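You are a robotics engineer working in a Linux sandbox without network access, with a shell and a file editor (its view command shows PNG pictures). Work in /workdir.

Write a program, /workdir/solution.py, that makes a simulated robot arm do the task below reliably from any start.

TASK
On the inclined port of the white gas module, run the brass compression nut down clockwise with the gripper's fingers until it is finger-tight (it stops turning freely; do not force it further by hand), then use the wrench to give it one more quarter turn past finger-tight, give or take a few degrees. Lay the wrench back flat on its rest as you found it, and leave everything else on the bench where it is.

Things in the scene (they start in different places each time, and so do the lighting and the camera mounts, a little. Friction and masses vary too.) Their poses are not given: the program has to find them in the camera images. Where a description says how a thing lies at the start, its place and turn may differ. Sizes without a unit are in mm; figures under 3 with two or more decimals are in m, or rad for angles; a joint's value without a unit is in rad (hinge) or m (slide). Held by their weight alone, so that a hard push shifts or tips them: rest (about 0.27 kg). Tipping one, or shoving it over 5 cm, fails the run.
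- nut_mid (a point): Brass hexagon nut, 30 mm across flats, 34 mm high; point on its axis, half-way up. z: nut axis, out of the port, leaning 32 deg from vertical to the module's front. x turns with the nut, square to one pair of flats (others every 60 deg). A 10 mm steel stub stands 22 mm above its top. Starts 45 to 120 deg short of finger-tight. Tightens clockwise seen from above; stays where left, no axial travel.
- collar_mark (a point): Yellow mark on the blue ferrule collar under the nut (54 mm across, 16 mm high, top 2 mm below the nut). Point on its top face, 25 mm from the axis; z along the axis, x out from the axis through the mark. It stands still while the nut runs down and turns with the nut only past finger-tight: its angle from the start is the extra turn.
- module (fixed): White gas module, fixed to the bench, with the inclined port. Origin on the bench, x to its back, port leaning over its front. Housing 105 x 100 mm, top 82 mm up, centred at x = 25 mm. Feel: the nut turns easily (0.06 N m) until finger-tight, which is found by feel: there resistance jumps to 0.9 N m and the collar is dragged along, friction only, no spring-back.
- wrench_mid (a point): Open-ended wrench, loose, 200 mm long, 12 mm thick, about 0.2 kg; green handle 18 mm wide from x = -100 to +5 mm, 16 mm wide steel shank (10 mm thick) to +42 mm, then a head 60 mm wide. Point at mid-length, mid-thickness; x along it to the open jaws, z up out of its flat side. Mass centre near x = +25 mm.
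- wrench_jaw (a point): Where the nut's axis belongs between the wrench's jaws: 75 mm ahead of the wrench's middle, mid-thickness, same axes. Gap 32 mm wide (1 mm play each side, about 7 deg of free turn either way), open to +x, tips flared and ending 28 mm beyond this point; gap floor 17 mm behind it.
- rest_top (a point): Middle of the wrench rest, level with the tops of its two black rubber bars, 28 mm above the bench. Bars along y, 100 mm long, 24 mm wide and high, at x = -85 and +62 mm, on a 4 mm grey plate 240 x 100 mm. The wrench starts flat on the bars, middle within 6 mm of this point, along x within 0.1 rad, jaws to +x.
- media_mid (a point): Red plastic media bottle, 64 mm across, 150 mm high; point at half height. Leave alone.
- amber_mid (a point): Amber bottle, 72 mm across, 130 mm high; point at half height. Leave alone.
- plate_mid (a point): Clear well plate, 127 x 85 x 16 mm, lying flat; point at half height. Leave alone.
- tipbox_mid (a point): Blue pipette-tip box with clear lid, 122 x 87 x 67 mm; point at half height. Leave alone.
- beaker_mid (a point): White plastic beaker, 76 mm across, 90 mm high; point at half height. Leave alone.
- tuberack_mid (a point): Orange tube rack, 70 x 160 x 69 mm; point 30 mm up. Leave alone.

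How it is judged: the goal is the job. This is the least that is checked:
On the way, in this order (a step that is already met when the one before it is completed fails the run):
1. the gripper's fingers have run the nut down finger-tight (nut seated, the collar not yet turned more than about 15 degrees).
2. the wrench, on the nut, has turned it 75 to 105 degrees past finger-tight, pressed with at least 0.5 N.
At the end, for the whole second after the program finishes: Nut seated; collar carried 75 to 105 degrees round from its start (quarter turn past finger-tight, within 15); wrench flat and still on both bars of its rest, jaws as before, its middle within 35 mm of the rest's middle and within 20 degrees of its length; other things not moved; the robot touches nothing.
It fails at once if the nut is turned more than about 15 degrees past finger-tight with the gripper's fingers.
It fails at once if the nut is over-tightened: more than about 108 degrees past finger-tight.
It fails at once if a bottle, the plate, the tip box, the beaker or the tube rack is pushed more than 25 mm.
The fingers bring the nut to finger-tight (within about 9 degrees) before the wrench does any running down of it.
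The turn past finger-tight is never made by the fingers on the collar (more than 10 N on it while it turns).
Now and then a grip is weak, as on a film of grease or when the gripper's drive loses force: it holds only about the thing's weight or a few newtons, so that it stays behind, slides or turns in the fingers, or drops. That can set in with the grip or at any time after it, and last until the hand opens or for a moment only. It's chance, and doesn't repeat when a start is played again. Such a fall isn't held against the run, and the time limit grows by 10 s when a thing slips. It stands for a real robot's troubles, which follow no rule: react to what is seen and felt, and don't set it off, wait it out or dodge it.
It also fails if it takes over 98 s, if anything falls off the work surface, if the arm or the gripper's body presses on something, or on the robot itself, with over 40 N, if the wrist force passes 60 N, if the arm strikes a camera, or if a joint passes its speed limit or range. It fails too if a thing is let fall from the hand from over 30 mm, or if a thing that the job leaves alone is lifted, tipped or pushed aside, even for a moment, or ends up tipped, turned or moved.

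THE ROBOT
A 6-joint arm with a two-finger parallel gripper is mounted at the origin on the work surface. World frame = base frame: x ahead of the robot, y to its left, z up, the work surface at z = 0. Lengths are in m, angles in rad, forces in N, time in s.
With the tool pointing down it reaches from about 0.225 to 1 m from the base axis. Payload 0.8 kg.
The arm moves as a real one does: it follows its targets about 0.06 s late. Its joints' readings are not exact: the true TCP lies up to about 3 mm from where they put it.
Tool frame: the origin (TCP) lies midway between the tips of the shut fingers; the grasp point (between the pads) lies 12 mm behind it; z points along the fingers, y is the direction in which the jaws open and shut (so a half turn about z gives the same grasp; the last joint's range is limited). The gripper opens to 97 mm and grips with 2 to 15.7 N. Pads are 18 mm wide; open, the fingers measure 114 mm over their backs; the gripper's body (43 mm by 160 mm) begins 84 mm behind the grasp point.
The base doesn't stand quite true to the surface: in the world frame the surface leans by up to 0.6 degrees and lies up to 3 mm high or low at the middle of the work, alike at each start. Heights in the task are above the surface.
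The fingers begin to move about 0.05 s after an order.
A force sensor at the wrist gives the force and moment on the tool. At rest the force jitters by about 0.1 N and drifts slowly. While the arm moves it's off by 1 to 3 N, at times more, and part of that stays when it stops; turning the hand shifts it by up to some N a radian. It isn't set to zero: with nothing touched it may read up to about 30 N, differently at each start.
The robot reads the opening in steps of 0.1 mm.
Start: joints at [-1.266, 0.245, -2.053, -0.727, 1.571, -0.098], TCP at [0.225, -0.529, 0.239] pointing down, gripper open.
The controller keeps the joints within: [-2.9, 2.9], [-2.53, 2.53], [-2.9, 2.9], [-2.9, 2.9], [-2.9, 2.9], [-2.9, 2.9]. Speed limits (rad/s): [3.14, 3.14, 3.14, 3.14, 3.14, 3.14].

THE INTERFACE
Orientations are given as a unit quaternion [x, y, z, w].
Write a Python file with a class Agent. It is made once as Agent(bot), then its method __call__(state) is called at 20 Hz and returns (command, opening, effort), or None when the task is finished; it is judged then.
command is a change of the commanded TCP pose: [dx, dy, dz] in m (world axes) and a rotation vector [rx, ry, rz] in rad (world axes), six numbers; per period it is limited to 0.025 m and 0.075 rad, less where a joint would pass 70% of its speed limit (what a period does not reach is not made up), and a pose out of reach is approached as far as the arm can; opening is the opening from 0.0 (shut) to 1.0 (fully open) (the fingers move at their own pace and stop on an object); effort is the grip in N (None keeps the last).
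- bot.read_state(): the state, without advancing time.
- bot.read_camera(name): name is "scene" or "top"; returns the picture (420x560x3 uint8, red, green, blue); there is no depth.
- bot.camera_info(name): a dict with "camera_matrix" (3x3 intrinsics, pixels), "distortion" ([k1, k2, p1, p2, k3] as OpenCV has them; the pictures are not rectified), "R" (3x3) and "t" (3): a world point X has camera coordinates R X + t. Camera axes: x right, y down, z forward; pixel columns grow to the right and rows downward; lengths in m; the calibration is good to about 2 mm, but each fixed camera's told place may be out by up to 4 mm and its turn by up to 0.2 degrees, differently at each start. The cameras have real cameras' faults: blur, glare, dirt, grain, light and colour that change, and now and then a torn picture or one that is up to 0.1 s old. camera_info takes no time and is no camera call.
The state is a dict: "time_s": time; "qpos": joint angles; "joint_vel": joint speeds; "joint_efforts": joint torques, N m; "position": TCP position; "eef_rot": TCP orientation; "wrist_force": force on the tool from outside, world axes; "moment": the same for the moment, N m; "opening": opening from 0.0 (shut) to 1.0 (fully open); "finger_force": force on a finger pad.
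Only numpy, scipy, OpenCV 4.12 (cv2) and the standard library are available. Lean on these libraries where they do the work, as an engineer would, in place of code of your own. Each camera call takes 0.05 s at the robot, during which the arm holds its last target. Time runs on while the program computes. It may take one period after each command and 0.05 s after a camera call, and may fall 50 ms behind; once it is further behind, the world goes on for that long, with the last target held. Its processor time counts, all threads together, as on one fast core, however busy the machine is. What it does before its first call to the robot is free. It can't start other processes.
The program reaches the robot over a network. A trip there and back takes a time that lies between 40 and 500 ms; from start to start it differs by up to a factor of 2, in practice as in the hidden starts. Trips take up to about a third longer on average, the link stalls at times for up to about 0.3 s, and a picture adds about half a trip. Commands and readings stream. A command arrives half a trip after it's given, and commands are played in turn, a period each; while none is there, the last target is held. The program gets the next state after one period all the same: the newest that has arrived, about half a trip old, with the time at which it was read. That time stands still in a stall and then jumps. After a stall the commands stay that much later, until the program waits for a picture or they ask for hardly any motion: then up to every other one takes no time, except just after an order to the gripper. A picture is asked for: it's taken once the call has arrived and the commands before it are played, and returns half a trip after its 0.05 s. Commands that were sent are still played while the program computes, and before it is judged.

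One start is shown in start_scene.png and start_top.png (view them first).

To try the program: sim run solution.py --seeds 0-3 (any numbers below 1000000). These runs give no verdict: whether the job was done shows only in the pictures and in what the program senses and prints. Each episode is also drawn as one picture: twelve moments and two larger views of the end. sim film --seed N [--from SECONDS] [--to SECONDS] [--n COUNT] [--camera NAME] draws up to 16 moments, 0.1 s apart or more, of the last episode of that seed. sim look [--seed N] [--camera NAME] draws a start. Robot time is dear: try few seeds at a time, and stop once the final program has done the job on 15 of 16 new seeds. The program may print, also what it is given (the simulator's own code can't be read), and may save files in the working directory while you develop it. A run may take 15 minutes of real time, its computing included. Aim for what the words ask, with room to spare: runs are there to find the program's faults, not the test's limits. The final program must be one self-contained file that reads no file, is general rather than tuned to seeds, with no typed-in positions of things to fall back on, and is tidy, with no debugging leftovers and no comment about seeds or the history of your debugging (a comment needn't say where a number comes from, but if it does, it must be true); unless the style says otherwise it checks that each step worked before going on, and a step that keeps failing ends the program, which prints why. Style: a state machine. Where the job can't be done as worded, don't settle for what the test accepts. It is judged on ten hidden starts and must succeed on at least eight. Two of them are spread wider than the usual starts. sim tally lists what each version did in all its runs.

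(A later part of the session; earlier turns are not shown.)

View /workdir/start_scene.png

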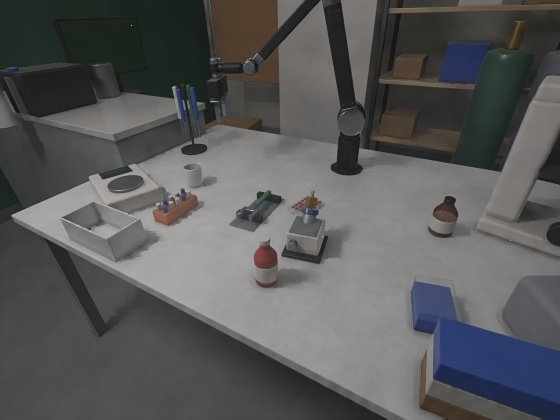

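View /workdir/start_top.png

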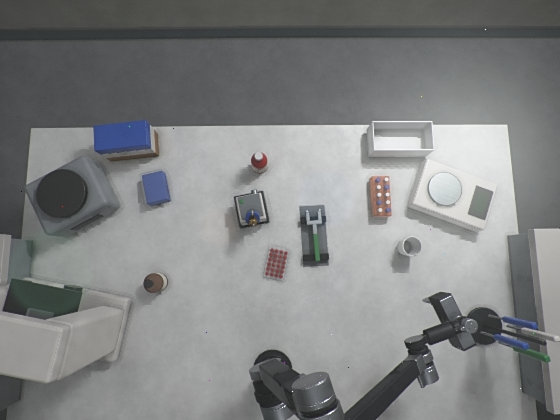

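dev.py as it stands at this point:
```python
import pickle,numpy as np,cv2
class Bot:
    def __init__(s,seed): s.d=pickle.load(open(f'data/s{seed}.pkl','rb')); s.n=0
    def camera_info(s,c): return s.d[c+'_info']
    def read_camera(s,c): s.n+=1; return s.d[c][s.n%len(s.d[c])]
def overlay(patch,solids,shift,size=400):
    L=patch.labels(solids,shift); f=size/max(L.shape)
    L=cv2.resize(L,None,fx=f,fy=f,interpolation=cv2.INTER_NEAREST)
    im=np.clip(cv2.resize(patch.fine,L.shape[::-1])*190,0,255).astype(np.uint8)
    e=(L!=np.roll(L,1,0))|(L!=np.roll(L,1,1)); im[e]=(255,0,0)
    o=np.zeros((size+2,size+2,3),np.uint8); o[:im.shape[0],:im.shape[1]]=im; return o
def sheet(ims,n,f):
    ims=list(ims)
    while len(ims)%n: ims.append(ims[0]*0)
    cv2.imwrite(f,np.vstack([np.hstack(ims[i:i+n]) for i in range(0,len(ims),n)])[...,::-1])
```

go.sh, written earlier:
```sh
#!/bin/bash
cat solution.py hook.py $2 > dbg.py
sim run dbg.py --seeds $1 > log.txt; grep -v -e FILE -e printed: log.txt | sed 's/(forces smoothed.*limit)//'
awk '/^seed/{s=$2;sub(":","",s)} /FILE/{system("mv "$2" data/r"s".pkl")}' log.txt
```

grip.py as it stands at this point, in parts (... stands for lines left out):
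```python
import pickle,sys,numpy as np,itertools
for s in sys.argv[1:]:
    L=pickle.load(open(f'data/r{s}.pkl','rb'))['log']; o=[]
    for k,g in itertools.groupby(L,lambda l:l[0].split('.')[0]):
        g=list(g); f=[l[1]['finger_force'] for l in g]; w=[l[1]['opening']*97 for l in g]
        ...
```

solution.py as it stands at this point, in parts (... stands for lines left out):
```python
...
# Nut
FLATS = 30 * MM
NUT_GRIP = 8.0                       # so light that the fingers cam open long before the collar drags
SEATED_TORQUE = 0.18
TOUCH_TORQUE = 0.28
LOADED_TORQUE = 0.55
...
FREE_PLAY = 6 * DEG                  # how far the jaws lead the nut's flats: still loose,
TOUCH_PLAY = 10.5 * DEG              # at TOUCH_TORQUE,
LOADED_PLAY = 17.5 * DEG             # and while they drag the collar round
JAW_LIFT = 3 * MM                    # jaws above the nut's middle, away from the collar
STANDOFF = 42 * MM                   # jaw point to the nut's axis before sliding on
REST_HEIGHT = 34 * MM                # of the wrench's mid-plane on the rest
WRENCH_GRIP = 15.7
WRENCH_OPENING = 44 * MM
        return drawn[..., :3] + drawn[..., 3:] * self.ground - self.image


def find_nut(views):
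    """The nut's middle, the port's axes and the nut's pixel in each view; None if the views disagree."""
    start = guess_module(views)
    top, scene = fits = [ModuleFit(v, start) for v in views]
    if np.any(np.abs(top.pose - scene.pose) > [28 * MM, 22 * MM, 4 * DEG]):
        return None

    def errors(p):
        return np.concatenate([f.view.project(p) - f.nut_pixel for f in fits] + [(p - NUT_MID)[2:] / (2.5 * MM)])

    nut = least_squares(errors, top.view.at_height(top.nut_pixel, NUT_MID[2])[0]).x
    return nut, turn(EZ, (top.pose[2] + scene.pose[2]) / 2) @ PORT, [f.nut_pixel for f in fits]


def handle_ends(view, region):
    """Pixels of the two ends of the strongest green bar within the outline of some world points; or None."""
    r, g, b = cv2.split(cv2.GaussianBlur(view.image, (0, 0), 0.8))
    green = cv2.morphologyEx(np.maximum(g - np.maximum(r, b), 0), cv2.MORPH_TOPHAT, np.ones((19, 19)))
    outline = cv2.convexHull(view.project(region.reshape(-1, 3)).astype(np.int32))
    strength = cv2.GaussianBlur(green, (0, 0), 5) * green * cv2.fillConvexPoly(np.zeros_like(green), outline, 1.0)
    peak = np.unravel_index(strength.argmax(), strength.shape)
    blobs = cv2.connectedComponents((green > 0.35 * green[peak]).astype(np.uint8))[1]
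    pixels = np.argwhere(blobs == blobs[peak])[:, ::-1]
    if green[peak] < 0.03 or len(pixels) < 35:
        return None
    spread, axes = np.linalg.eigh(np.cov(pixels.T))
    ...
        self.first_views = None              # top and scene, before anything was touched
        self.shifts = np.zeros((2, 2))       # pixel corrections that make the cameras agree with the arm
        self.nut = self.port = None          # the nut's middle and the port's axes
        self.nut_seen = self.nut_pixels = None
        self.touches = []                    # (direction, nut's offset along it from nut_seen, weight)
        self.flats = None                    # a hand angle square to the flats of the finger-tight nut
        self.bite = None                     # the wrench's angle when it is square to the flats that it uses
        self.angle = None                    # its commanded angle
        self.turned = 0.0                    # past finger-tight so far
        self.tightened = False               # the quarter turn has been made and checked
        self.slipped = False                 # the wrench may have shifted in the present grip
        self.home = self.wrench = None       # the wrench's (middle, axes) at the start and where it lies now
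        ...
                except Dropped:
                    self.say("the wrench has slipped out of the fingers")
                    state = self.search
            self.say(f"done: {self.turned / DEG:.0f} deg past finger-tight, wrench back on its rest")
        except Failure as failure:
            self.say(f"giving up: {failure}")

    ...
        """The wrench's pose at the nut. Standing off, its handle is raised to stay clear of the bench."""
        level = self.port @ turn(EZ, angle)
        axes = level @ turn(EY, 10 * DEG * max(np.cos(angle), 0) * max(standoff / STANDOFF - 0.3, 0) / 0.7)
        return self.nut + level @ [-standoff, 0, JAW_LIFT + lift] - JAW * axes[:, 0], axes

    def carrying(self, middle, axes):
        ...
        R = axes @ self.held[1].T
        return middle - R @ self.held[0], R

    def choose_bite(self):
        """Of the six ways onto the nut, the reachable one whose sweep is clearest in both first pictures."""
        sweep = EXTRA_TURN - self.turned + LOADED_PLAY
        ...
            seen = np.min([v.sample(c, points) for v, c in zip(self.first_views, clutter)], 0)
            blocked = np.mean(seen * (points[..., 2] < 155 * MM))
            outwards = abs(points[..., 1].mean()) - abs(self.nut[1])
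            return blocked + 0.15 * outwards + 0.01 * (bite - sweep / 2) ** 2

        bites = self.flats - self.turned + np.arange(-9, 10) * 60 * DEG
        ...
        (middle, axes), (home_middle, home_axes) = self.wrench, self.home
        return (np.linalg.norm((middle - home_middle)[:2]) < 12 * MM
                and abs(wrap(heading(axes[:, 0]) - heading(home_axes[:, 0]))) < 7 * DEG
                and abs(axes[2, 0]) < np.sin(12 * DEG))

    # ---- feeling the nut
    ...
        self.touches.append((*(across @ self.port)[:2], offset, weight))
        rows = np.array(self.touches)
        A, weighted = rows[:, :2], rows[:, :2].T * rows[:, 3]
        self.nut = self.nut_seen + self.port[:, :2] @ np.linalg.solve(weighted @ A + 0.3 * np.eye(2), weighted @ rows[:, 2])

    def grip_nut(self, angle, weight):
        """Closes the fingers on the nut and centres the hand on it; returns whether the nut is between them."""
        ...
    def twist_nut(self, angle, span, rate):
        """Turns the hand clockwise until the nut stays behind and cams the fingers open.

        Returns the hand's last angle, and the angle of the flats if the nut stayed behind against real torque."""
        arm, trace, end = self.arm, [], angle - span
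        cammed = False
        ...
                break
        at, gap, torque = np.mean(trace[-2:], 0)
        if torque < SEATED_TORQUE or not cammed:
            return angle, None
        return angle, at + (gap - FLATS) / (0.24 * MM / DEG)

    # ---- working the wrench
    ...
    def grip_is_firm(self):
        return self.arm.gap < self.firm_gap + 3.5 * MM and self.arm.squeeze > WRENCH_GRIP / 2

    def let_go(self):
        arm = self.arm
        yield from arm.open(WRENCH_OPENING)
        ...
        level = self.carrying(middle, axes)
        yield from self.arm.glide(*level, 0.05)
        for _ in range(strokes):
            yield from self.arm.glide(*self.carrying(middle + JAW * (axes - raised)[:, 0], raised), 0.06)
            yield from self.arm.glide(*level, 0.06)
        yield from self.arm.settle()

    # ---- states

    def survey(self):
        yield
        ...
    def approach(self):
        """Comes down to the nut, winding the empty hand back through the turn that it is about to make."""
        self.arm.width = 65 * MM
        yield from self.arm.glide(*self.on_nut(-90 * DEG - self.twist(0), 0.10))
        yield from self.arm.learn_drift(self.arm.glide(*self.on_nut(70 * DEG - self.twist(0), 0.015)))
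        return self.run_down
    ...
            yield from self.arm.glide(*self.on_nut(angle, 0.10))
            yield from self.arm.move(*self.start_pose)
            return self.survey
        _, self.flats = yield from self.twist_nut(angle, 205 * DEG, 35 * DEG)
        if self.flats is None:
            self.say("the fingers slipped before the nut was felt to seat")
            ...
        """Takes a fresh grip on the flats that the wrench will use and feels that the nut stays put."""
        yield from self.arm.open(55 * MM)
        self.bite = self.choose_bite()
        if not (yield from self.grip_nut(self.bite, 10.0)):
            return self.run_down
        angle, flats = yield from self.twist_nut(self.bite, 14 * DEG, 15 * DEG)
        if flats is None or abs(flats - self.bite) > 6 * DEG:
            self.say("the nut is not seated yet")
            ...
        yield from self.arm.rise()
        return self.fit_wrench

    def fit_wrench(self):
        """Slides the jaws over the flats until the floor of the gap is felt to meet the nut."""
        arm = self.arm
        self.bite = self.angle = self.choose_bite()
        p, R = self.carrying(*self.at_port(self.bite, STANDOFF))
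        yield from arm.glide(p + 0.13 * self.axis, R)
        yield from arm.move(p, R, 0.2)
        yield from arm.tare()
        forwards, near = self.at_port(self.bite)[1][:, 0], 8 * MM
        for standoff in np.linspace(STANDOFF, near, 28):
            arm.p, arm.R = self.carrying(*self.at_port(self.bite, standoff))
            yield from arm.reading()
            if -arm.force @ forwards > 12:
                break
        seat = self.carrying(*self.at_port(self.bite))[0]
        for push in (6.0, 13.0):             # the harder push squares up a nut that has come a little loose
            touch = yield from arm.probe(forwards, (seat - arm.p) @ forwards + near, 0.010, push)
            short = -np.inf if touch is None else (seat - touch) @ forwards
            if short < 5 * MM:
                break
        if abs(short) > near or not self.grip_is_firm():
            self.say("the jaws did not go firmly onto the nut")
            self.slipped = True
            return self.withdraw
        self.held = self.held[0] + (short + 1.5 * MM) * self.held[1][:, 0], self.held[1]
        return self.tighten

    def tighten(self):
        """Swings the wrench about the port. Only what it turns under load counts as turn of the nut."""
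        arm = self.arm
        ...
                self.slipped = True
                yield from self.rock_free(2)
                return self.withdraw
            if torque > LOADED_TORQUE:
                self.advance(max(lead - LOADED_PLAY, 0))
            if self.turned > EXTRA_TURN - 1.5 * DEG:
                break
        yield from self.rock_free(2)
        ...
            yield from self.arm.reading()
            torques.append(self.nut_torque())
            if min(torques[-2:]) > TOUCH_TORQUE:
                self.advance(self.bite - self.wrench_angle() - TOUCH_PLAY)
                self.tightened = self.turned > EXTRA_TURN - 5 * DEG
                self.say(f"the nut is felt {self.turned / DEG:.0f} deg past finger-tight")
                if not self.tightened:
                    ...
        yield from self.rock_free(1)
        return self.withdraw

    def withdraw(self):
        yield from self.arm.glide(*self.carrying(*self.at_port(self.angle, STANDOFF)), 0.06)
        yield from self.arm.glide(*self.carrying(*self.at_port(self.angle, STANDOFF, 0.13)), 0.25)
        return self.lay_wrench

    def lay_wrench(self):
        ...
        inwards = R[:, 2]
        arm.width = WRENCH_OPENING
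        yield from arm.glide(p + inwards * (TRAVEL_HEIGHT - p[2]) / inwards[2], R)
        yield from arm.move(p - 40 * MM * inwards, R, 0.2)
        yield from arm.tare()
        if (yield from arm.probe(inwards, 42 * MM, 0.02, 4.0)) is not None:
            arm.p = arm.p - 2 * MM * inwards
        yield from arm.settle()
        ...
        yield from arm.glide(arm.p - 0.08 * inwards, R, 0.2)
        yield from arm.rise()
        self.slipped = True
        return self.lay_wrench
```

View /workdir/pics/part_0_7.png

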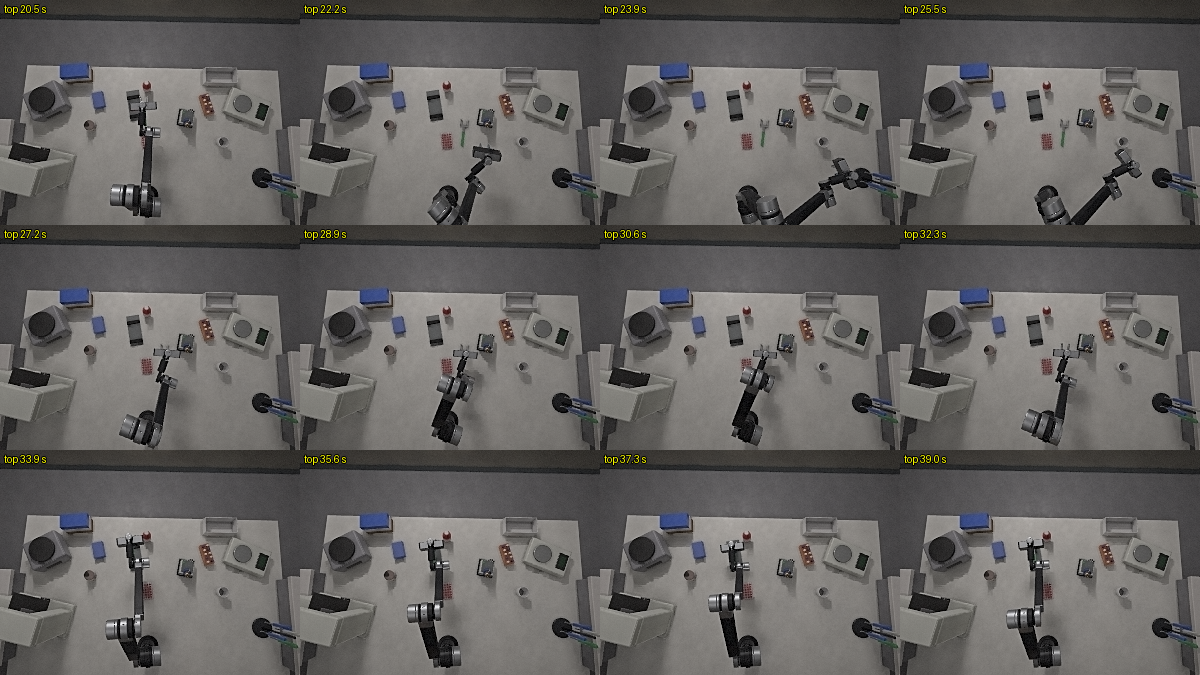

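```bash
cd /workdir; cat > ed.py <<'E'
s=open('solution.py').read()
def sub(a,b,new):
    global s
    i=s.index(a);j=s.index(b,i) if b else len(s); s=s[:i]+new+s[j:]
def rep(a,b):
    global s
    assert s.count(a)==1,a; s=s.replace(a,b)
def save(): open('solution.py','w').write(s)
E
python3 - <<'E'
from ed import *
rep("JAW_LIFT = 3 * MM                    # jaws above the nut's middle, away from the collar\n","")
rep("JAW_LIFT + lift","lift")
rep("REST_HEIGHT = 34","SEAT_LEEWAY = 8 * MM                 # how far from where it is expected the gap's floor may meet the nut\nREST_HEIGHT = 34")
sub("    def fit_wrench","    def tighten",'''    def fit_wrench(self):
        """Slides the jaws over the flats until the floor of the gap is felt to meet the nut."""
        arm = self.arm
        self.bite = self.angle = self.choose_bite()
        beside, above, high = self.way_out()
        yield from arm.glide(*high)
        yield from arm.glide(*above)
        yield from arm.move(*beside, 0.15)
        yield from arm.tare()
        standoff = STANDOFF
        for push in (6.0, 7.0, 9.0, 11.0, 13.0):
            short = yield from self.slide_on(standoff, push)
            if short < SEAT_LEEWAY:
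                break
            # A jaw has caught on the nut; the torque tells which.
            self.shift_held(-np.sign(self.nut_torque()) * 1.0 * MM * EY)
            standoff = short + 5 * MM
            yield from arm.glide(*self.carrying(*self.at_port(self.bite, standoff)))
            yield from arm.settle()
        if abs(short) > SEAT_LEEWAY or not self.grip_is_firm():
            self.say("the jaws did not go firmly onto the nut")
            self.slipped = True
            return self.withdraw
        self.shift_held((short + 1.5 * MM) * EX)
        return self.tighten

''')
rep('''    def let_go(self):''','''    def shift_held(self, offset):
        """Corrects where the wrench sits in the hand, by an offset in its own axes."""
        self.held = self.held[0] + self.held[1] @ offset, self.held[1]

    def slide_on(self, standoff, push):
        """Advances the jaws, steering against the joints' sideways lag; returns how far short they were stopped."""
        arm, trim = self.arm, 0.0
        middle, axes = self.at_port(self.bite)
        seat, (forwards, sideways, _) = self.carrying(middle, axes)[0], axes.T
        while standoff > -SEAT_LEEWAY - 4 * MM:
            standoff -= (0.022 if standoff > SEAT_LEEWAY else 0.010) * PERIOD
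            p, arm.R = self.carrying(*self.at_port(self.bite, standoff))
            arm.p = p + trim * sideways
            yield from arm.reading()
            trim = np.clip(trim + 0.12 * (seat - arm.position) @ sideways, -4 * MM, 4 * MM)
            if -arm.force @ forwards > push:
                return (seat - arm.position) @ forwards
        return -np.inf

    def let_go(self):''')
rep('''    def choose_bite(self):''','''    def way_out(self):
        """Tool poses that take the wrench off the nut, up past the stub, and up to where it can travel."""
        beside, (p, R) = (self.carrying(*self.at_port(self.angle, STANDOFF, lift)) for lift in (0, 55 * MM))
        return beside, (p, R), (np.r_[p[:2], max(p[2], TRAVEL_HEIGHT + 0.025)], R)

    def choose_bite(self):''')
sub("    def withdraw","        return self.lay_wrench",'''    def withdraw(self):
        for pose, speed in zip(self.way_out(), (0.06, 0.2, 0.3)):
            yield from self.arm.glide(*pose, speed)
''')
rep('''            return blocked + 0.15 * outwards''','''            wrist_reach = min(np.linalg.norm((middle + 0.2 * axes[:, 2])[:2]) for middle, axes in poses)
            cramped = max(0.27 - wrist_reach, 0)        # the elbow would fold up to its limit
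            return blocked + 3 * cramped + 0.15 * outwards''')
rep("raised), 0.06)","raised), 0.04)");rep("(*level, 0.06)","(*level, 0.04)")
rep("-90 * DEG - self.twist(0), 0.10)","-90 * DEG - self.twist(0), 0.08)")
rep('''p - 40 * MM * inwards, R, 0.2)''','''p - 32 * MM * inwards, R, 0.2)''')
rep("42 * MM, 0.02, 4.0","34 * MM, 0.012, 4.0")
rep('''        if not (yield from self.grip_nut(self.bite, 10.0)):
            return self.run_down
        angle, flats''','''        if not (yield from self.grip_nut(self.bite, 10.0)):
            return self.run_down
        _, flats''')
save()
E
./go.sh 10 verify.py; ./go.sh 20-24;  python3 grip.py 10 20 21 22 23 24
cat > lim.py <<'E'
import pickle,numpy as np,sys,itertools
for s in sys.argv[1:]:
    d=pickle.load(open(f'data/r{s}.pkl','rb'));L=d['log']
    print(s,d['nut'].round(2),round(np.degrees(d['flats'])),np.degrees(np.abs([l[1]['qpos'] for l in L]).max(0)).round(),(d['held'][0]*1e3).round(1),'slides',sum(k for k,_ in itertools.groupby('slide' in l[0] for l in L)),((d['wrench'][0]-d['home'][0])*1e3).round(1))
E
python3 lim.py 10 20 21 22 23 24
```

```text
seed 10: ran (54.34 s, 0.06 s of it while the program computed)
  peaks : {'wrist_N': 17.81, 'joint_speed': 0.41}
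    [ 14.6 s] the nut is finger-tight
    [ 34.8 s] the nut is felt 92 deg past finger-tight
       wrench off home [-3.8  1.4 10.4] 2.2 nut felt-seen [ 0.9 -2.2  0.9]
       FELT TURN 91.1 bite 102
    [ 52.9 s] done: 92 deg past finger-tight, wrench back on its rest
seed 10 drawn, picture: /workdir/pics/film_31_10.png
1 run
seed 20: ran (51.95 s, 0.07 s of it while the program computed)
  peaks : {'wrist_N': 23.05, 'joint_speed': 0.49}
    [ 17.0 s] the nut is finger-tight
    [ 37.1 s] the nut is felt 91 deg past finger-tight
    [ 50.5 s] done: 91 deg past finger-tight, wrench back on its rest
seed 21: ran (54.31 s, 0.07 s of it while the program computed)
  peaks : {'wrist_N': 18.69, 'joint_speed': 0.42}
    [ 18.9 s] the nut is finger-tight
    [ 41.2 s] the nut is felt 90 deg past finger-tight
    [ 52.9 s] done: 90 deg past finger-tight, wrench back on its rest
seed 22: ran (48.52 s, 0.12 s of it while the program computed)
  peaks : {'wrist_N': 19.17, 'joint_speed': 0.4}
    [ 13.8 s] the nut is finger-tight
    [ 33.4 s] the nut is felt 91 deg past finger-tight
    [ 47.1 s] done: 91 deg past finger-tight, wrench back on its rest
seed 23: ran (55.08 s, 0.12 s of it while the program computed)
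  peaks : {'wrist_N': 19.02, 'joint_speed': 0.46}
    [ 17.5 s] the nut is finger-tight
    [ 40.8 s] the nut is felt 91 deg past finger-tight
    [ 53.7 s] done: 91 deg past finger-tight, wrench back on its rest
seed 24: ran (51.49 s, 0.09 s of it while the program computed)
  peaks : {'wrist_N': 21.67, 'joint_speed': 0.49}
    [ 15.5 s] the nut is finger-tight
    [ 36.4 s] the nut is felt 91 deg past finger-tight
    [ 50.1 s] done: 91 deg past finger-tight, wrench back on its rest
seed 20 drawn, picture: /workdir/pics/film_36_20.png
seed 21 drawn, picture: /workdir/pics/film_36_21.png
seed 22 drawn, picture: /workdir/pics/film_36_22.png
seed 23 drawn, picture: /workdir/pics/film_36_23.png
seed 24 drawn, picture: /workdir/pics/film_36_24.png
5 run
10 surve@0.0 appro@0.0 run_d@7.1 confi@10.8 align@15.5 pick_@15.5 fit_w@19.8(f16 o15.9) tight@25.4(f15 o17.5) gauge@33.6(f16 o16.1) withd@36.8(f16 o15.9) lay_w@39.0(f16 o15.9) inspe@43.6 resum@46.6 @52.9
20 surve@0.0 appro@0.0 run_d@6.1 confi@12.1 align@17.9 pick_@18.0 fit_w@21.9(f16 o15.9) tight@27.6(f15 o17.4) gauge@36.0(f15 o16.7) withd@39.4(f15 o16.5) lay_w@41.4(f16 o15.9) inspe@46.2 resum@49.1 @50.5
21 surve@0.0 appro@0.0 run_d@7.3 confi@13.1 align@19.8 pick_@19.8 fit_w@25.4(f16 o15.9) tight@32.5(f15 o16.8) gauge@40.3(f16 o16.1) withd@43.0(f16 o15.9) lay_w@45.0(f16 o15.9) inspe@49.1 resum@52.0 @52.9
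22 surve@0.0 appro@0.0 run_d@6.5 confi@11.5 align@14.7 pick_@14.8 fit_w@18.8(f16 o15.9) tight@24.2(f15 o17.2) gauge@32.4(f15 o16.5) withd@35.5(f15 o16.3) lay_w@37.2(f16 o15.9) inspe@43.4 resum@46.2 @47.1
23 surve@0.0 appro@0.0 run_d@7.5 confi@12.4 align@18.4 pick_@18.5 fit_w@23.7(f16 o15.9) tight@31.6(f15 o16.6) gauge@39.4(f16 o16.2) withd@42.8(f16 o16.2) lay_w@44.9(f16 o15.9) inspe@49.5 resum@52.6 @53.7
24 surve@0.0 appro@0.0 run_d@6.1 confi@11.6 align@16.5 pick_@16.5 fit_w@21.1(f16 o15.9) tight@27.1(f15 o17.1) gauge@35.2(f15 o16.5) withd@38.4(f15 o16.1) lay_w@40.2(f16 o15.9) inspe@45.5 resum@48.5 @50.1
10 [0.6  0.21 0.13] 102 [ 73.  44. 150. 114.  97.  88.] [-19.9  -0.  -12.3] slides 1 [-3.8  1.4 10.4]
20 [ 0.52 -0.24  0.13] 26 [ 73.  41. 148. 121. 117.  79.] [-19.   -0.  -12.2] slides 1 [-3.7 -1.   8.3]
21 [0.52 0.23 0.13] 160 [ 73.  40. 156. 119.  97. 133.] [-20.3   0.  -12.9] slides 1 [-1.2  1.2  6.8]
22 [ 0.68 -0.07  0.13] -44 [ 73.  43. 148. 112. 112. 138.] [-19.1   0.  -12.4] slides 1 [-3.3 -1.3  3.2]
23 [0.57 0.28 0.13] 132 [ 73.  42. 153. 109.  96. 104.] [-20.4   1.  -12.7] slides 2 [-1.7  2.7  8.3]
24 [ 0.53 -0.25  0.13] -17 [ 73.  42. 148. 119. 123.  98.] [-18.8   0.  -12.5] slides 1 [-2.8  0.9  3.3]
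```

```bash
cd /workdir; python3 - <<'E'
from solution import *; from dev import sheet; import pickle
ims=[]
for s in (10,20,21,23):
    d=pickle.load(open(f'data/r{s}.pkl','rb')); o=[]
    for sl in (slice(0,3),slice(-3,None)):
        its={c:iter([p for n,p in d['pics'] if n==c][sl]) for c in('top','scene')}
        class B:
            def camera_info(s,n): return d['info'][n]
            def read_camera(s,n): return next(its[n])
        V=[View(B(),c,sh) for c,sh in zip(('top','scene'),d['shifts'])]
        w=find_wrench(V,lambda m,a:a[0,0],REST_HEIGHT,.03); o.append(np.r_[(w[0]-d['home'][0])*1e3,heading(w[1][:,0])/DEG,w[1][2,0]/DEG].round(1))
        for v in V:
            x,y=v.project(d['home'][0]).astype(int); ims.append(cv2.resize(np.clip(v.image[y-38:y+38,x-38:x+38]*200,0,255).astype(np.uint8),None,fx=4,fy=4,interpolation=cv2.INTER_CUBIC))
    print(s,*o)
sheet(ims,4,'pics/o.png')
E
sim film --seed 23 --from 33 --to 40 --n 2 --camera scene
```

View /workdir/pics/o.png

```text
10 [-0.7  2.3 11.6 14.4  7.3] [-3.8  1.4 10.4 15.   7.2]
20 [ 0.2  0.1 10.7 14.4  5.6] [-3.7 -1.   8.3 15.1  4.6]
21 [ 0.2  1.   6.4 -7.5  1.5] [-1.2  1.2  6.8 -6.9  1.6]
23 [  0.1   1.3   6.8 -14.2   1.1] [ -1.7   2.7   8.3 -13.6   3.2]
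picture: /workdir/pics/part_1_23.png
```

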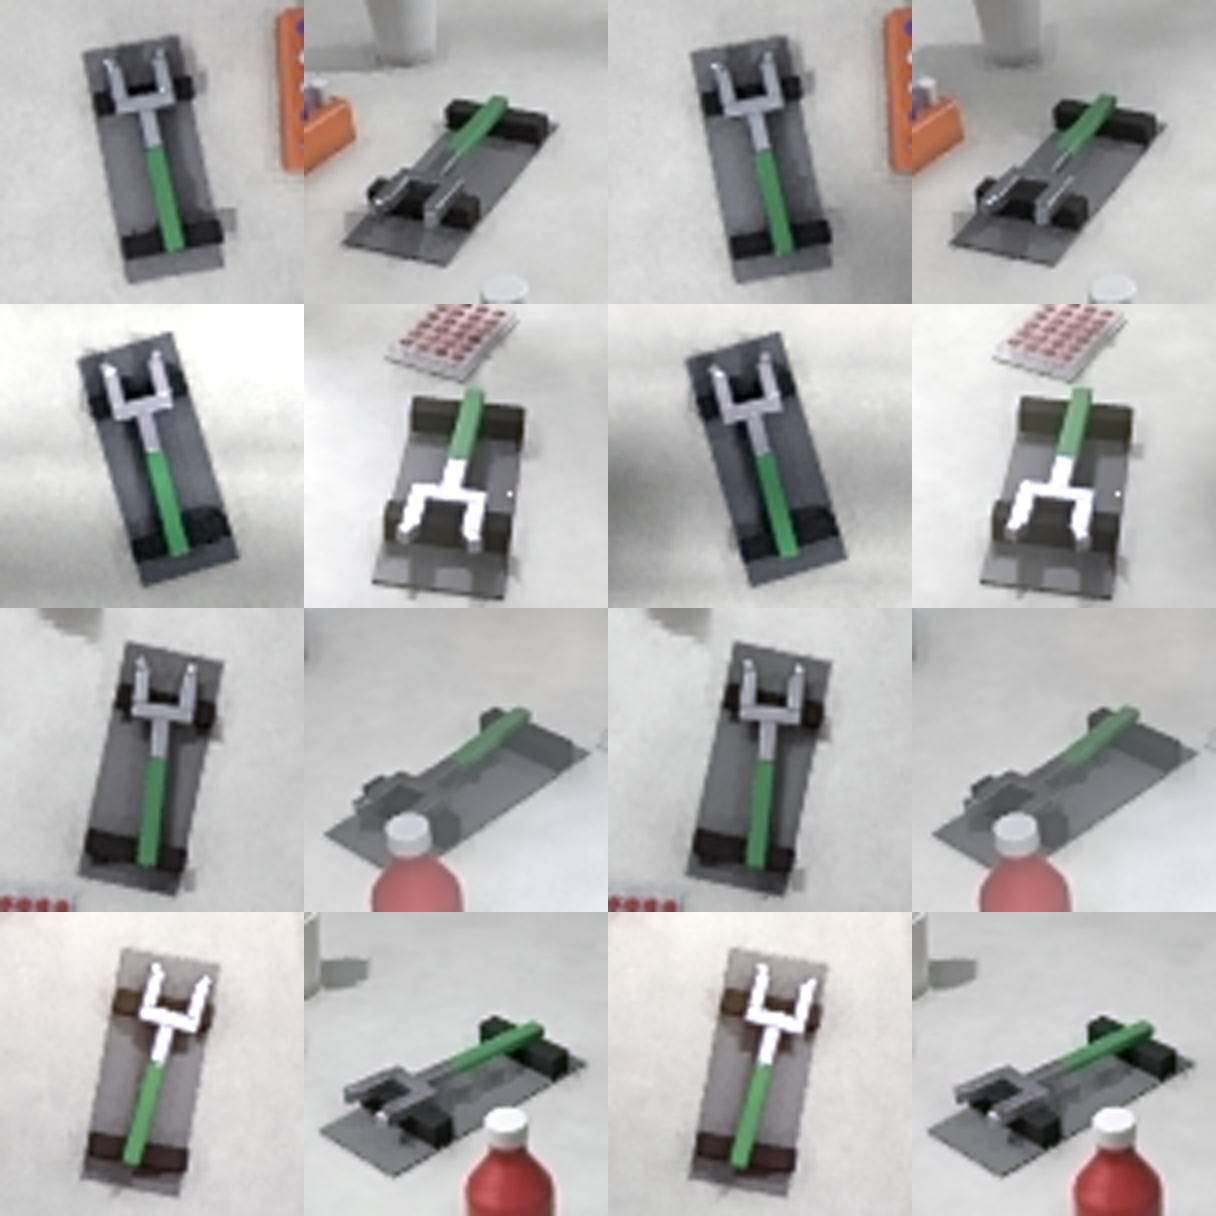

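```bash
cd /workdir; python3 - <<'E'
from ed import *
rep("np.sin(12 * DEG))","np.sin(20 * DEG))")
rep('''                self.advance(self.bite - self.wrench_angle() - TOUCH_PLAY)
''','''                self.advance(max(self.bite - self.wrench_angle() - TOUCH_PLAY, self.driven - 7 * DEG - self.turned))
''')
rep('''            if torque > LOADED_TORQUE:
                self.advance(max(lead - LOADED_PLAY, 0))
''','''            if torque > LOADED_TORQUE and lead > LOADED_PLAY:
                self.advance(lead - LOADED_PLAY)
                self.driven += lead - LOADED_PLAY
''')
rep('''        self.tightened = False ''','''        self.driven = 0.0                    # the sum of the loaded swings; bounds what a false touch can take off
        self.tightened = False ''')
sub("def find_nut","def handle_ends",'''def find_nut(views):
    """The nut's middle, the port's axes and the nut's pixel in each view; None if the module is not made out."""
    def agree(a, b, angle):
        return np.all(np.abs(a - b) < [25 * MM, 20 * MM, angle])

    start = guess_module(views)
    fits = [ModuleFit(v, start) for v in views]
    if not agree(fits[0].pose, fits[1].pose, 4 * DEG):      # one picture is spoilt or partly blocked
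        fits = [f for f in fits if agree(f.pose, start, 7 * DEG)][:1]
    if not fits:
        return None

    def errors(p):
        return np.concatenate([f.view.project(p) - f.nut_pixel for f in fits] + [(p - NUT_MID)[2:] / (2.5 * MM)])

    nut = least_squares(errors, fits[0].view.at_height(fits[0].nut_pixel, NUT_MID[2])[0]).x
    pixels = {f.view: f.nut_pixel for f in fits}
    return nut, turn(EZ, np.mean([f.pose[2] for f in fits])) @ PORT, [pixels.get(v, v.project(nut)) for v in views]


''')
rep('''            self.say(f"done: {self.turned / DEG:.0f} deg past finger-tight, wrench back on its rest")
''','''            off = np.linalg.norm((self.wrench[0] - self.home[0])[:2])
            self.say(f"done: {self.turned / DEG:.0f} deg past finger-tight, wrench {off / MM:.0f} mm from where it lay")
''')
rep('''        self.nut = self.nut_seen + self.port[:, :2] @ np.linalg.solve(weighted @ A + 0.3 * np.eye(2), weighted @ rows[:, 2])
''','''        centre = np.linalg.solve(weighted @ A + 0.3 * np.eye(2), weighted @ rows[:, 2])
        self.nut = self.nut_seen + self.port[:, :2] @ centre
''')
rep("Returns the hand's last angle, and the angle of the flats if the nut stayed behind against real torque.","Returns the angle of the flats if it stayed behind against real torque, else None.")
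rep("return angle, None","return None");rep("return angle, at + (gap - FLATS) / (0.24 * MM / DEG)","return at + (gap - FLATS) / CAM_RATE")
rep("SEATED_TORQUE = 0.18","CAM_RATE = 0.24 * MM / DEG           # the fingers open this fast as they turn off the flats\nSEATED_TORQUE = 0.18")
rep("_, self.flats = yield","self.flats = yield");rep("_, flats = yield","flats = yield")
rep("self.nut_seen = self.nut_pixels = None","self.nut_seen = self.nut_pixels = self.start_pose = None")
rep('''# ---- states
''','''# ---- states: survey > approach > run_down > confirm_seated > align_cameras > pick_wrench > fit_wrench >
    #      tighten > gauge > withdraw > lay_wrench > inspect > resume; after a slip also search > retrieve
''')
save()
E
sed -i 's/_,f=yield/f=yield/' verify.py; awk 'length>120' solution.py; sed -n '/^class Agent/,$p' solution.py; sim run solution.py --seeds 100-107 | grep -v -e printed: -e drawn| sed 's/(forces smoothed.*limit)//'
```

```text
class Agent:
    MAX_VISITS = 6

    def __init__(self, bot):
        self.bot, self.arm, self.program = bot, None, self.run()
        self.first_views = None              # top and scene, before anything was touched
        self.shifts = np.zeros((2, 2))       # pixel corrections that make the cameras agree with the arm
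        self.nut = self.port = None          # the nut's middle and the port's axes
        self.nut_seen = self.nut_pixels = self.start_pose = None
        self.touches = []                    # (direction, nut's offset along it from nut_seen, weight)
        self.flats = None                    # a hand angle square to the flats of the finger-tight nut
        self.bite = None                     # the wrench's angle when it is square to the flats that it uses
        self.angle = None                    # its commanded angle
        self.turned = 0.0                    # past finger-tight so far
        self.driven = 0.0                    # the sum of the loaded swings; bounds what a false touch can take off
        self.tightened = False               # the quarter turn has been made and checked
        self.slipped = False                 # the wrench may have shifted in the present grip
        self.home = self.wrench = None       # the wrench's (middle, axes) at the start and where it lies now
        self.held = None                     # the same in the tool frame
        self.firm_gap = None                 # the fingers' opening when they took it

    def __call__(self, state):
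        if self.arm is None:
            self.arm = Arm(state)
            self.start_pose = self.arm.p, self.arm.R
        else:
            self.arm.read(state)
        try:
            next(self.program)
        except StopIteration:
            return None
        return self.arm.command()

    def run(self):
        state, visits = self.survey, []
        try:
            while state:
                visits.append(state)
                if visits.count(state) > self.MAX_VISITS:
                    raise Failure(f"step '{state.__name__}' keeps failing")
                try:
                    state = yield from state()
                except Dropped:
                    self.say("the wrench has slipped out of the fingers")
                    state = self.search
            off = np.linalg.norm((self.wrench[0] - self.home[0])[:2])
            self.say(f"done: {self.turned / DEG:.0f} deg past finger-tight, wrench {off / MM:.0f} mm from where it lay")
        except Failure as failure:
            self.say(f"giving up: {failure}")

    def say(self, text):
        print(f"[{self.arm.time:5.1f} s] {text}")

    # ---- poses and plans

    @property
    def axis(self):
        return self.port[:, 2]

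    def look(self):
        return [View(self.bot, name, shift) for name, shift in zip(("top", "scene"), self.shifts)]

    def hand_axes(self, angle):
        return self.port @ turn(EZ, angle) @ DOWN

    def hand_angle(self, near):
        """The hand's measured angle about the port."""
        return near + wrap(heading(self.arm.axes[:, 0] @ self.port) - near)

    def twist(self, angle):
        """The hand's twist against the arm when it is at the nut, not wrapped."""
        return tilt_and_twist(self.nut, self.hand_axes(0))[1] + angle

    def on_nut(self, angle, lift=0.0):
        """The tool pose for fingers on the nut, with their tips well clear of the collar."""
        return self.nut + (lift - 5 * MM) * self.axis, self.hand_axes(angle)

    def at_port(self, angle, standoff=0.0, lift=0.0):
        """The wrench's pose at the nut. Standing off, its handle is raised to stay clear of the bench."""
        level = self.port @ turn(EZ, angle)
        axes = level @ turn(EY, 10 * DEG * max(np.cos(angle), 0) * max(standoff / STANDOFF - 0.3, 0) / 0.7)
        return self.nut + level @ [-standoff, 0, lift] - JAW * axes[:, 0], axes

    def carrying(self, middle, axes):
        """The tool pose that puts the held wrench at a pose."""
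        R = axes @ self.held[1].T
        return middle - R @ self.held[0], R

    def way_out(self):
        """Tool poses that take the wrench off the nut, up past the stub, and up to where it can travel."""
        beside, (p, R) = (self.carrying(*self.at_port(self.angle, STANDOFF, lift)) for lift in (0, 55 * MM))
        return beside, (p, R), (np.r_[p[:2], max(p[2], TRAVEL_HEIGHT + 0.025)], R)

    def choose_bite(self):
        """Of the six ways onto the nut, the reachable one whose sweep is clearest in both first pictures."""
        sweep = EXTRA_TURN - self.turned + LOADED_PLAY
        clutter = [v.clutter() for v in self.first_views]
        handle = lattice(range(-115, -50, 15), [-20, 0, 20], [-12])

        def cost(bite):
            poses = [self.at_port(a) for a in np.linspace(bite, bite - sweep, 9)]
            poses += [self.at_port(a, STANDOFF) for a in (bite, bite - sweep)]
            points = np.array([handle @ axes.T + middle for middle, axes in poses])
            points[..., 2] = np.maximum(points[..., 2], 60 * MM)        # the handle passes over flat things
            seen = np.min([v.sample(c, points) for v, c in zip(self.first_views, clutter)], 0)
            blocked = np.mean(seen * (points[..., 2] < 155 * MM))
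            outwards = abs(points[..., 1].mean()) - abs(self.nut[1])
            wrist_reach = min(np.linalg.norm((middle + 0.2 * axes[:, 2])[:2]) for middle, axes in poses)
            cramped = max(0.27 - wrist_reach, 0)        # the elbow would fold up to its limit
            return blocked + 3 * cramped + 0.15 * outwards + 0.01 * (bite - sweep / 2) ** 2

        bites = self.flats - self.turned + np.arange(-9, 10) * 60 * DEG
        return min((b for b in bites if self.twist(b) < MAX_TWIST and self.twist(b - sweep) > -MAX_TWIST), key=cost)

    def choose_grasp(self):
        """The tool pose for picking the wrench up: at its balance point unless the module is in the way."""
        middle, axes = self.wrench
        module = np.r_[lattice(range(-28, 79, 15), range(-50, 51, 10), range(10, 83, 12)),
                       np.concatenate([s.reshape(-1, 3) for s in MODULE[3:]])]
        module = (module - NUT_MID) @ PORT @ self.port.T + self.nut
        hand = np.array([[[0, 0, -48], [11, 30, 48]], [[0, 0, -170], [30, 80, 74]]]) * MM     # centres, half sizes
        options = []
        for along in (BALANCE, -8 * MM, -25 * MM):
            for lean in np.array([0, -20, 20, -35, 35]) * DEG:
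                R = axes @ turn(EY, lean) @ DOWN
                p = middle + along * axes[:, 0] + PAD_DEPTH * R[:, 2]
                local = (module - p) @ R
                room = min((np.abs(local - centre) - half).max(1).min() for centre, half in hand)
                if abs(tilt_and_twist(p, R)[1]) < MAX_TWIST + 8 * DEG and R[2, 2] < -0.6:
                    options.append((min(room, 6 * MM), -len(options), p, R))
        if not options:
            raise Failure("the wrench lies where it cannot be grasped")
        return max(options)[2:]

    def wrench_is_home(self):
        (middle, axes), (home_middle, home_axes) = self.wrench, self.home
        return (np.linalg.norm((middle - home_middle)[:2]) < 12 * MM
                and abs(wrap(heading(axes[:, 0]) - heading(home_axes[:, 0]))) < 7 * DEG
                and abs(axes[2, 0]) < np.sin(20 * DEG))

    # ---- feeling the nut

    def feel_centre(self, weight):
        """Adds what the closed fingers tell of the nut's place to a least-squares estimate of it."""
        arm = self.arm
        across = arm.axes[:, 1]
        push = arm.force @ across
        offset = (arm.position - self.nut_seen) @ across + push * 0.08 * MM
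        if abs(push) > 1.5 * NUT_GRIP:       # only one finger touches
            offset += np.sign(push) * max(arm.gap - FLATS - 2 * MM, 0) / 2
            weight *= 0.2
        self.touches.append((*(across @ self.port)[:2], offset, weight))
        rows = np.array(self.touches)
        A, weighted = rows[:, :2], rows[:, :2].T * rows[:, 3]
        centre = np.linalg.solve(weighted @ A + 0.3 * np.eye(2), weighted @ rows[:, 2])
        self.nut = self.nut_seen + self.port[:, :2] @ centre

    def grip_nut(self, angle, weight):
        """Closes the fingers on the nut and centres the hand on it; returns whether the nut is between them."""
        arm = self.arm
        yield from arm.move(*self.on_nut(angle), 0.15)
        yield from arm.tare()
        yield from arm.close(NUT_GRIP)
        for n in range(30):
            if arm.gap < FLATS - 3 * MM:
                return False
            self.feel_centre(weight)
            arm.p = self.on_nut(angle)[0]
            yield from arm.reading()
            if n >= 3 and arm.gap < 35.5 * MM and abs(arm.force @ arm.axes[:, 1]) < 1.5 * NUT_GRIP:
                break
        return arm.gap < 37 * MM

    def twist_nut(self, angle, span, rate):
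        """Turns the hand clockwise until the nut stays behind and cams the fingers open.

        Returns the angle of the flats if it stayed behind against real torque, else None."""
        arm, trace, end = self.arm, [], angle - span
        cammed = False
        for _ in range(int(span / rate / PERIOD) + 8):
            angle = max(angle - rate * PERIOD, end)
            arm.p, arm.R = self.on_nut(angle)
            yield from arm.reading()
            trace.append((self.hand_angle(angle), arm.gap, arm.moment @ self.axis))
            narrowest = min(gap for _, gap, _ in trace)
            if trace[-1][2] < SEATED_TORQUE:
                self.feel_centre(1.0)
            cammed = narrowest < FLATS + 1.2 * MM and arm.gap > max(narrowest + 0.9 * MM, FLATS + 1.4 * MM)
            if cammed or trace[-1][2] > LOADED_TORQUE:
                break
        at, gap, torque = np.mean(trace[-2:], 0)
        if torque < SEATED_TORQUE or not cammed:
            return None
        return at + (gap - FLATS) / CAM_RATE

    # ---- working the wrench

    def grip_wrench(self):
        """Closes the fingers on the wrench where it lies; returns whether they have it."""
        arm, (middle, axes) = self.arm, self.wrench
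        yield from arm.close(WRENCH_GRIP)
        self.held = (middle - arm.position) @ arm.R * [1, 0, 1], arm.R.T @ axes
        self.firm_gap, self.slipped = arm.gap, False
        arm.holding = 14 * MM < arm.gap < 21 * MM
        if not arm.holding:
            self.say("missed the wrench")
        return arm.holding

    def grip_is_firm(self):
        return self.arm.gap < self.firm_gap + 3.5 * MM and self.arm.squeeze > WRENCH_GRIP / 2

    def shift_held(self, offset):
        """Corrects where the wrench sits in the hand, by an offset in its own axes."""
        self.held = self.held[0] + self.held[1] @ offset, self.held[1]

    def slide_on(self, standoff, push):
        """Advances the jaws, steering against the joints' sideways lag; returns how far short they were stopped."""
        arm, trim = self.arm, 0.0
        middle, axes = self.at_port(self.bite)
        seat, (forwards, sideways, _) = self.carrying(middle, axes)[0], axes.T
        while standoff > -SEAT_LEEWAY - 4 * MM:
            standoff -= (0.022 if standoff > SEAT_LEEWAY else 0.010) * PERIOD
            p, arm.R = self.carrying(*self.at_port(self.bite, standoff))
            arm.p = p + trim * sideways
            yield from arm.reading()
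            trim = np.clip(trim + 0.12 * (seat - arm.position) @ sideways, -4 * MM, 4 * MM)
            if -arm.force @ forwards > push:
                return (seat - arm.position) @ forwards
        return -np.inf

    def let_go(self):
        arm = self.arm
        yield from arm.open(WRENCH_OPENING)
        if np.linalg.norm(arm.p - self.nut) < 0.11:
            yield from arm.glide(arm.p - 0.06 * arm.R[:, 2], arm.R)
        yield from arm.rise()

    def wrench_angle(self):
        """The wrench's angle about the port; it yields in the fingers, so where they are counts most."""
        return self.hand_angle(self.angle) * 0.25 + 0.75 * (
            self.angle + wrap(heading((self.nut - self.arm.position) @ self.port) - self.angle))

    def nut_torque(self):
        return (self.arm.moment + np.cross(self.arm.position - self.nut, self.arm.force)) @ self.axis

    def advance(self, angle):
        self.turned += angle
        self.bite -= angle

    def swing(self, goal, rate):
        """Steps the target clockwise about the port, slowing near the goal and ending a little beyond it."""
        arm, trim, idle = self.arm, np.zeros(3), 0
        while idle < 10:
            step = np.clip(2.5 * (self.angle - goal), 7 * DEG, rate) * PERIOD
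            if self.angle > goal - 8 * DEG:
                self.angle -= step
            else:
                idle += 1
            middle, axes = self.at_port(self.angle)
            arm.p, arm.R = self.carrying(middle + axes @ trim, axes)
            yield
            # The joints stick: keep the hand's place in step with its turn, and give way to idle forces.
            lag = (self.carrying(*self.at_port(self.hand_angle(self.angle)))[0] - arm.position) @ axes
            strain = arm.force @ axes * [1, 0, 1]
            trim += [0.03, 0.08, 0.03] * lag + 0.015 * MM * (strain - np.clip(strain, -4, 4))
            trim = np.clip(trim, -7 * MM, 7 * MM)

    def rock_free(self, strokes):
        """Loaded jaws wedge on the nut's corners; easing back and rocking the handle lets them go."""
        self.angle = self.bite - FREE_PLAY
        middle, axes = self.at_port(self.angle, 2 * MM)
        raised = axes @ turn(EY, 15 * DEG)
        level = self.carrying(middle, axes)
        yield from self.arm.glide(*level, 0.05)
        for _ in range(strokes):
            yield from self.arm.glide(*self.carrying(middle + JAW * (axes - raised)[:, 0], raised), 0.04)
            yield from self.arm.glide(*level, 0.04)
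        yield from self.arm.settle()

    # ---- states: survey > approach > run_down > confirm_seated > align_cameras > pick_wrench > fit_wrench >
    #      tighten > gauge > withdraw > lay_wrench > inspect > resume; after a slip also search > retrieve

    def survey(self):
        yield
        self.first_views = views = self.look()
        nut = find_nut(views)
        self.home = find_resting_wrench(views)
        if nut is None or self.home is None:
            self.say(f"cannot make out the {'module' if nut is None else 'wrench'}")
            return self.survey
        self.nut_seen, self.port, self.nut_pixels = nut
        self.nut = self.nut_seen
        return self.approach

    def approach(self):
        """Comes down to the nut, winding the empty hand back through the turn that it is about to make."""
        self.arm.width = 65 * MM
        yield from self.arm.glide(*self.on_nut(-90 * DEG - self.twist(0), 0.08))
        yield from self.arm.learn_drift(self.arm.glide(*self.on_nut(70 * DEG - self.twist(0), 0.015)))
        return self.run_down

    def run_down(self):
        angle = 70 * DEG - self.twist(0)
        yield from self.arm.open(65 * MM)
        if not (yield from self.grip_nut(angle, 1.0)):
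            self.say("the nut is not between the fingers")
            self.touches.clear()
            yield from self.arm.open(65 * MM)
            yield from self.arm.glide(*self.on_nut(angle, 0.10))
            yield from self.arm.move(*self.start_pose)
            return self.survey
        self.flats = yield from self.twist_nut(angle, 205 * DEG, 35 * DEG)
        if self.flats is None:
            self.say("the fingers slipped before the nut was felt to seat")
            return self.run_down
        return self.confirm_seated

    def confirm_seated(self):
        """Takes a fresh grip on the flats that the wrench will use and feels that the nut stays put."""
        yield from self.arm.open(55 * MM)
        self.bite = self.choose_bite()
        if not (yield from self.grip_nut(self.bite, 10.0)):
            return self.run_down
        flats = yield from self.twist_nut(self.bite, 14 * DEG, 15 * DEG)
        if flats is None or abs(flats - self.bite) > 6 * DEG:
            self.say("the nut is not seated yet")
            return self.run_down
        self.flats = flats
        self.say("the nut is finger-tight")
        yield from self.arm.open(55 * MM)
        yield from self.arm.glide(self.arm.p + 0.09 * self.axis, self.arm.R)
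        return self.align_cameras

    def align_cameras(self):
        """Shifts each picture so that it shows the nut where it was felt, and finds the wrench again."""
        yield
        for view, pixel, shift in zip(self.first_views, self.nut_pixels, self.shifts):
            shift += pixel - view.project(self.nut)
            view.K[:2, 2] += shift
        self.home = self.wrench = find_resting_wrench(self.first_views) or self.home
        return self.pick_wrench

    def pick_wrench(self):
        p, R = self.choose_grasp()
        self.arm.width = WRENCH_OPENING
        yield from self.arm.glide(np.r_[p[:2], TRAVEL_HEIGHT], R)
        yield from self.arm.move(p, R, 0.3)
        if not (yield from self.grip_wrench()):
            return self.inspect
        yield from self.arm.rise()
        return self.fit_wrench

    def fit_wrench(self):
        """Slides the jaws over the flats until the floor of the gap is felt to meet the nut."""
        arm = self.arm
        self.bite = self.angle = self.choose_bite()
        beside, above, high = self.way_out()
        yield from arm.glide(*high)
        yield from arm.glide(*above)
        yield from arm.move(*beside, 0.15)
        yield from arm.tare()
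        standoff = STANDOFF
        for push in (6.0, 7.0, 9.0, 11.0, 13.0):
            short = yield from self.slide_on(standoff, push)
            if short < SEAT_LEEWAY:
                break
            # A jaw has caught on the nut; the torque tells which.
            self.shift_held(-np.sign(self.nut_torque()) * 1.0 * MM * EY)
            standoff = short + 5 * MM
            yield from arm.glide(*self.carrying(*self.at_port(self.bite, standoff)))
            yield from arm.settle()
        if abs(short) > SEAT_LEEWAY or not self.grip_is_firm():
            self.say("the jaws did not go firmly onto the nut")
            self.slipped = True
            return self.withdraw
        self.shift_held((short + 1.5 * MM) * EX)
        return self.tighten

    def tighten(self):
        """Swings the wrench about the port. Only what it turns under load counts as turn of the nut."""
        arm = self.arm
        for _ in self.swing(self.bite - (EXTRA_TURN - self.turned) - LOADED_PLAY, 28 * DEG):
            yield from arm.reading()
            lead, torque = self.bite - self.wrench_angle(), self.nut_torque()
            if not self.grip_is_firm() or np.linalg.norm(arm.force) > 42 or lead > LOADED_PLAY + 10 * DEG:
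                self.say(f"the wrench is not turning the nut, at {self.turned / DEG:.0f} deg")
                self.slipped = True
                yield from self.rock_free(2)
                return self.withdraw
            if torque > LOADED_TORQUE and lead > LOADED_PLAY:
                self.advance(lead - LOADED_PLAY)
                self.driven += lead - LOADED_PLAY
            if self.turned > EXTRA_TURN - 1.5 * DEG:
                break
        yield from self.rock_free(2)
        return self.gauge

    def gauge(self):
        """Brings the freed jaws lightly up against the nut: that seats it again and shows how far it has come."""
        torques = [0.0]
        for _ in self.swing(self.bite - TOUCH_PLAY - 8 * DEG, 8 * DEG):
            yield from self.arm.reading()
            torques.append(self.nut_torque())
            if min(torques[-2:]) > TOUCH_TORQUE:
                self.advance(max(self.bite - self.wrench_angle() - TOUCH_PLAY, self.driven - 7 * DEG - self.turned))
                self.tightened = self.turned > EXTRA_TURN - 5 * DEG
                self.say(f"the nut is felt {self.turned / DEG:.0f} deg past finger-tight")
                if not self.tightened:
                    return self.tighten
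                break
        else:
            self.say("the wrench does not bear on the nut")
            self.slipped = True
        yield from self.rock_free(1)
        return self.withdraw

    def withdraw(self):
        for pose, speed in zip(self.way_out(), (0.06, 0.2, 0.3)):
            yield from self.arm.glide(*pose, speed)
        return self.lay_wrench

    def lay_wrench(self):
        """Lowers the wrench until the rest is felt to bear it, and lets go."""
        arm = self.arm
        p, R = self.carrying(*self.home)
        yield from arm.glide(np.r_[p[:2], TRAVEL_HEIGHT], R)
        if self.slipped or arm.gap > self.firm_gap + 1 * MM or not self.grip_is_firm():
            yield from arm.move(p + 120 * MM * EZ, R, 0.25)       # it may hang askew: let the rest lever it level
            yield from arm.tare()
            yield from arm.probe(-EZ, 108 * MM, 0.05, 15.0)
        else:
            yield from arm.move(p + 12 * MM * EZ, R, 0.25)
            yield from arm.tare()
        yield from arm.probe(-EZ, 26 * MM, 0.012, 7.0)
        yield from arm.settle()
        return self.inspect

    def inspect(self):
        """Lets go, draws the arm out of the picture and checks that the wrench lies as it was found."""
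        yield from self.let_go()
        out = turn(EZ, heading(self.arm.p))
        yield from self.arm.move(out @ [PARK_RADIUS, 0, TRAVEL_HEIGHT + 0.03], out @ DOWN)
        self.wrench = find_wrench(self.look(), lambda _, axes: axes[:, 0] @ self.home[1][:, 0], REST_HEIGHT, 30 * MM)
        return self.resume if self.wrench and self.wrench_is_home() else self.search

    def resume(self):
        """With the wrench on its rest: finished, or another go."""
        yield
        if self.tightened:
            return None
        if self.arm.time > LAST_RETRY:
            raise Failure(f"no time for another go; the nut is about {self.turned / DEG:.0f} deg past finger-tight")
        self.wrench = resting(*self.wrench)
        return self.pick_wrench

    def search(self):
        """Finds a stray wrench from the start pose, where it is all that differs from the first picture."""
        yield from self.let_go()
        yield from self.arm.move(*self.start_pose)
        views = self.look()
        top, (home_middle, home_axes) = views[0], self.home
        change = np.abs(top.image - self.first_views[0].image).mean(2)
        vacated = top.project(lattice([-105, 108], [-34, 34], [0]) @ home_axes.T + home_middle)
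        cv2.fillConvexPoly(change, cv2.convexHull(vacated.astype(np.int32)), 0)

        def head_shows(middle, axes):
            head = lattice(range(10, 96, 5), range(-24, 25, 4), [0]) @ axes.T + middle
            still_on_rest = np.linalg.norm(middle - home_middle) < 45 * MM and axes[:, 0] @ home_axes[:, 0] > 0.8
            return top.sample(change, head[None]).mean() + still_on_rest

        self.wrench = find_wrench(views, head_shows, 25 * MM, 60 * MM)
        if self.wrench is None:
            self.say("cannot see the wrench")
            return self.search
        return self.resume if self.wrench_is_home() else self.retrieve

    def retrieve(self):
        """Feels its way down to a stray wrench and takes it. If it hangs on the nut, work goes on from there."""
        arm, (middle, axes) = self.arm, self.wrench
        hanging = np.linalg.norm(middle + JAW * axes[:, 0] - self.nut) < 30 * MM
        self.say(f"the wrench {'hangs on the nut' if hanging else 'is not in its place'}")
        if hanging:
            self.wrench = middle, Rotation.align_vectors([axes[:, 0], self.axis], [EX, EZ], [1e3, 1])[0].as_matrix()
        p, R = self.choose_grasp()
        inwards = R[:, 2]
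        arm.width = WRENCH_OPENING
        yield from arm.glide(p + inwards * (TRAVEL_HEIGHT - p[2]) / inwards[2], R)
        yield from arm.move(p - 32 * MM * inwards, R, 0.2)
        yield from arm.tare()
        if (yield from arm.probe(inwards, 34 * MM, 0.012, 4.0)) is not None:
            arm.p = arm.p - 2 * MM * inwards
        yield from arm.settle()
        if not (yield from self.grip_wrench()):
            return self.search
        if hanging:
            yield from self.rock_free(2)
            return self.gauge
        yield from arm.glide(arm.p - 0.08 * inwards, R, 0.2)
        yield from arm.rise()
        self.slipped = True
        return self.lay_wrench
seed 100: ran (47.6 s)
  peaks : {'wrist_N': 25.04, 'joint_speed': 0.53}
    [ 15.1 s] the nut is finger-tight
    [ 33.4 s] the nut is felt 90 deg past finger-tight
    [ 46.2 s] done: 90 deg past finger-tight, wrench 3 mm from where it lay
seed 101: ran (48.73 s, 0.07 s of it while the program computed)
  peaks : {'wrist_N': 22.92, 'joint_speed': 0.55}
    [ 16.6 s] the nut is finger-tight
    [ 35.8 s] the nut is felt 91 deg past finger-tight
    [ 47.4 s] done: 91 deg past finger-tight, wrench 2 mm from where it lay
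seed 102: ran (51.85 s, 0.12 s of it while the program computed)
  peaks : {'wrist_N': 18.25, 'joint_speed': 0.41}
    [ 17.8 s] the nut is finger-tight
    [ 37.6 s] the nut is felt 92 deg past finger-tight
    [ 50.5 s] done: 92 deg past finger-tight, wrench 4 mm from where it lay
seed 103: ran (49.43 s, 0.07 s of it while the program computed)
  peaks : {'wrist_N': 19.48, 'joint_speed': 0.55}
    [ 15.3 s] the nut is finger-tight
    [ 35.5 s] the nut is felt 90 deg past finger-tight
    [ 48.0 s] done: 90 deg past finger-tight, wrench 0 mm from where it lay
seed 104: ran (50.0 s, 0.09 s of it while the program computed)
  peaks : {'wrist_N': 18.49, 'joint_speed': 0.41}
    [ 15.2 s] the nut is finger-tight
    [ 35.9 s] the nut is felt 89 deg past finger-tight
    [ 48.6 s] done: 89 deg past finger-tight, wrench 3 mm from where it lay
seed 105: ran (55.54 s, 0.12 s of it while the program computed)
  peaks : {'wrist_N': 18.87, 'joint_speed': 0.42}
    [ 18.9 s] the nut is finger-tight
    [ 40.6 s] the nut is felt 91 deg past finger-tight
    [ 54.1 s] done: 91 deg past finger-tight, wrench 4 mm from where it lay
seed 106: ran (49.42 s, 0.08 s of it while the program computed)
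  peaks : {'wrist_N': 18.84, 'joint_speed': 0.44}
    [ 15.0 s] the nut is finger-tight
    [ 34.9 s] the nut is felt 92 deg past finger-tight
    [ 48.0 s] done: 92 deg past finger-tight, wrench 1 mm from where it lay
seed 107: ran (54.94 s, 0.07 s of it while the program computed)
  peaks : {'wrist_N': 20.33, 'joint_speed': 0.41}
    [ 19.0 s] the nut is finger-tight
    [ 40.8 s] the nut is felt 90 deg past finger-tight
    [ 53.6 s] done: 90 deg past finger-tight, wrench 5 mm from where it lay
8 run
```

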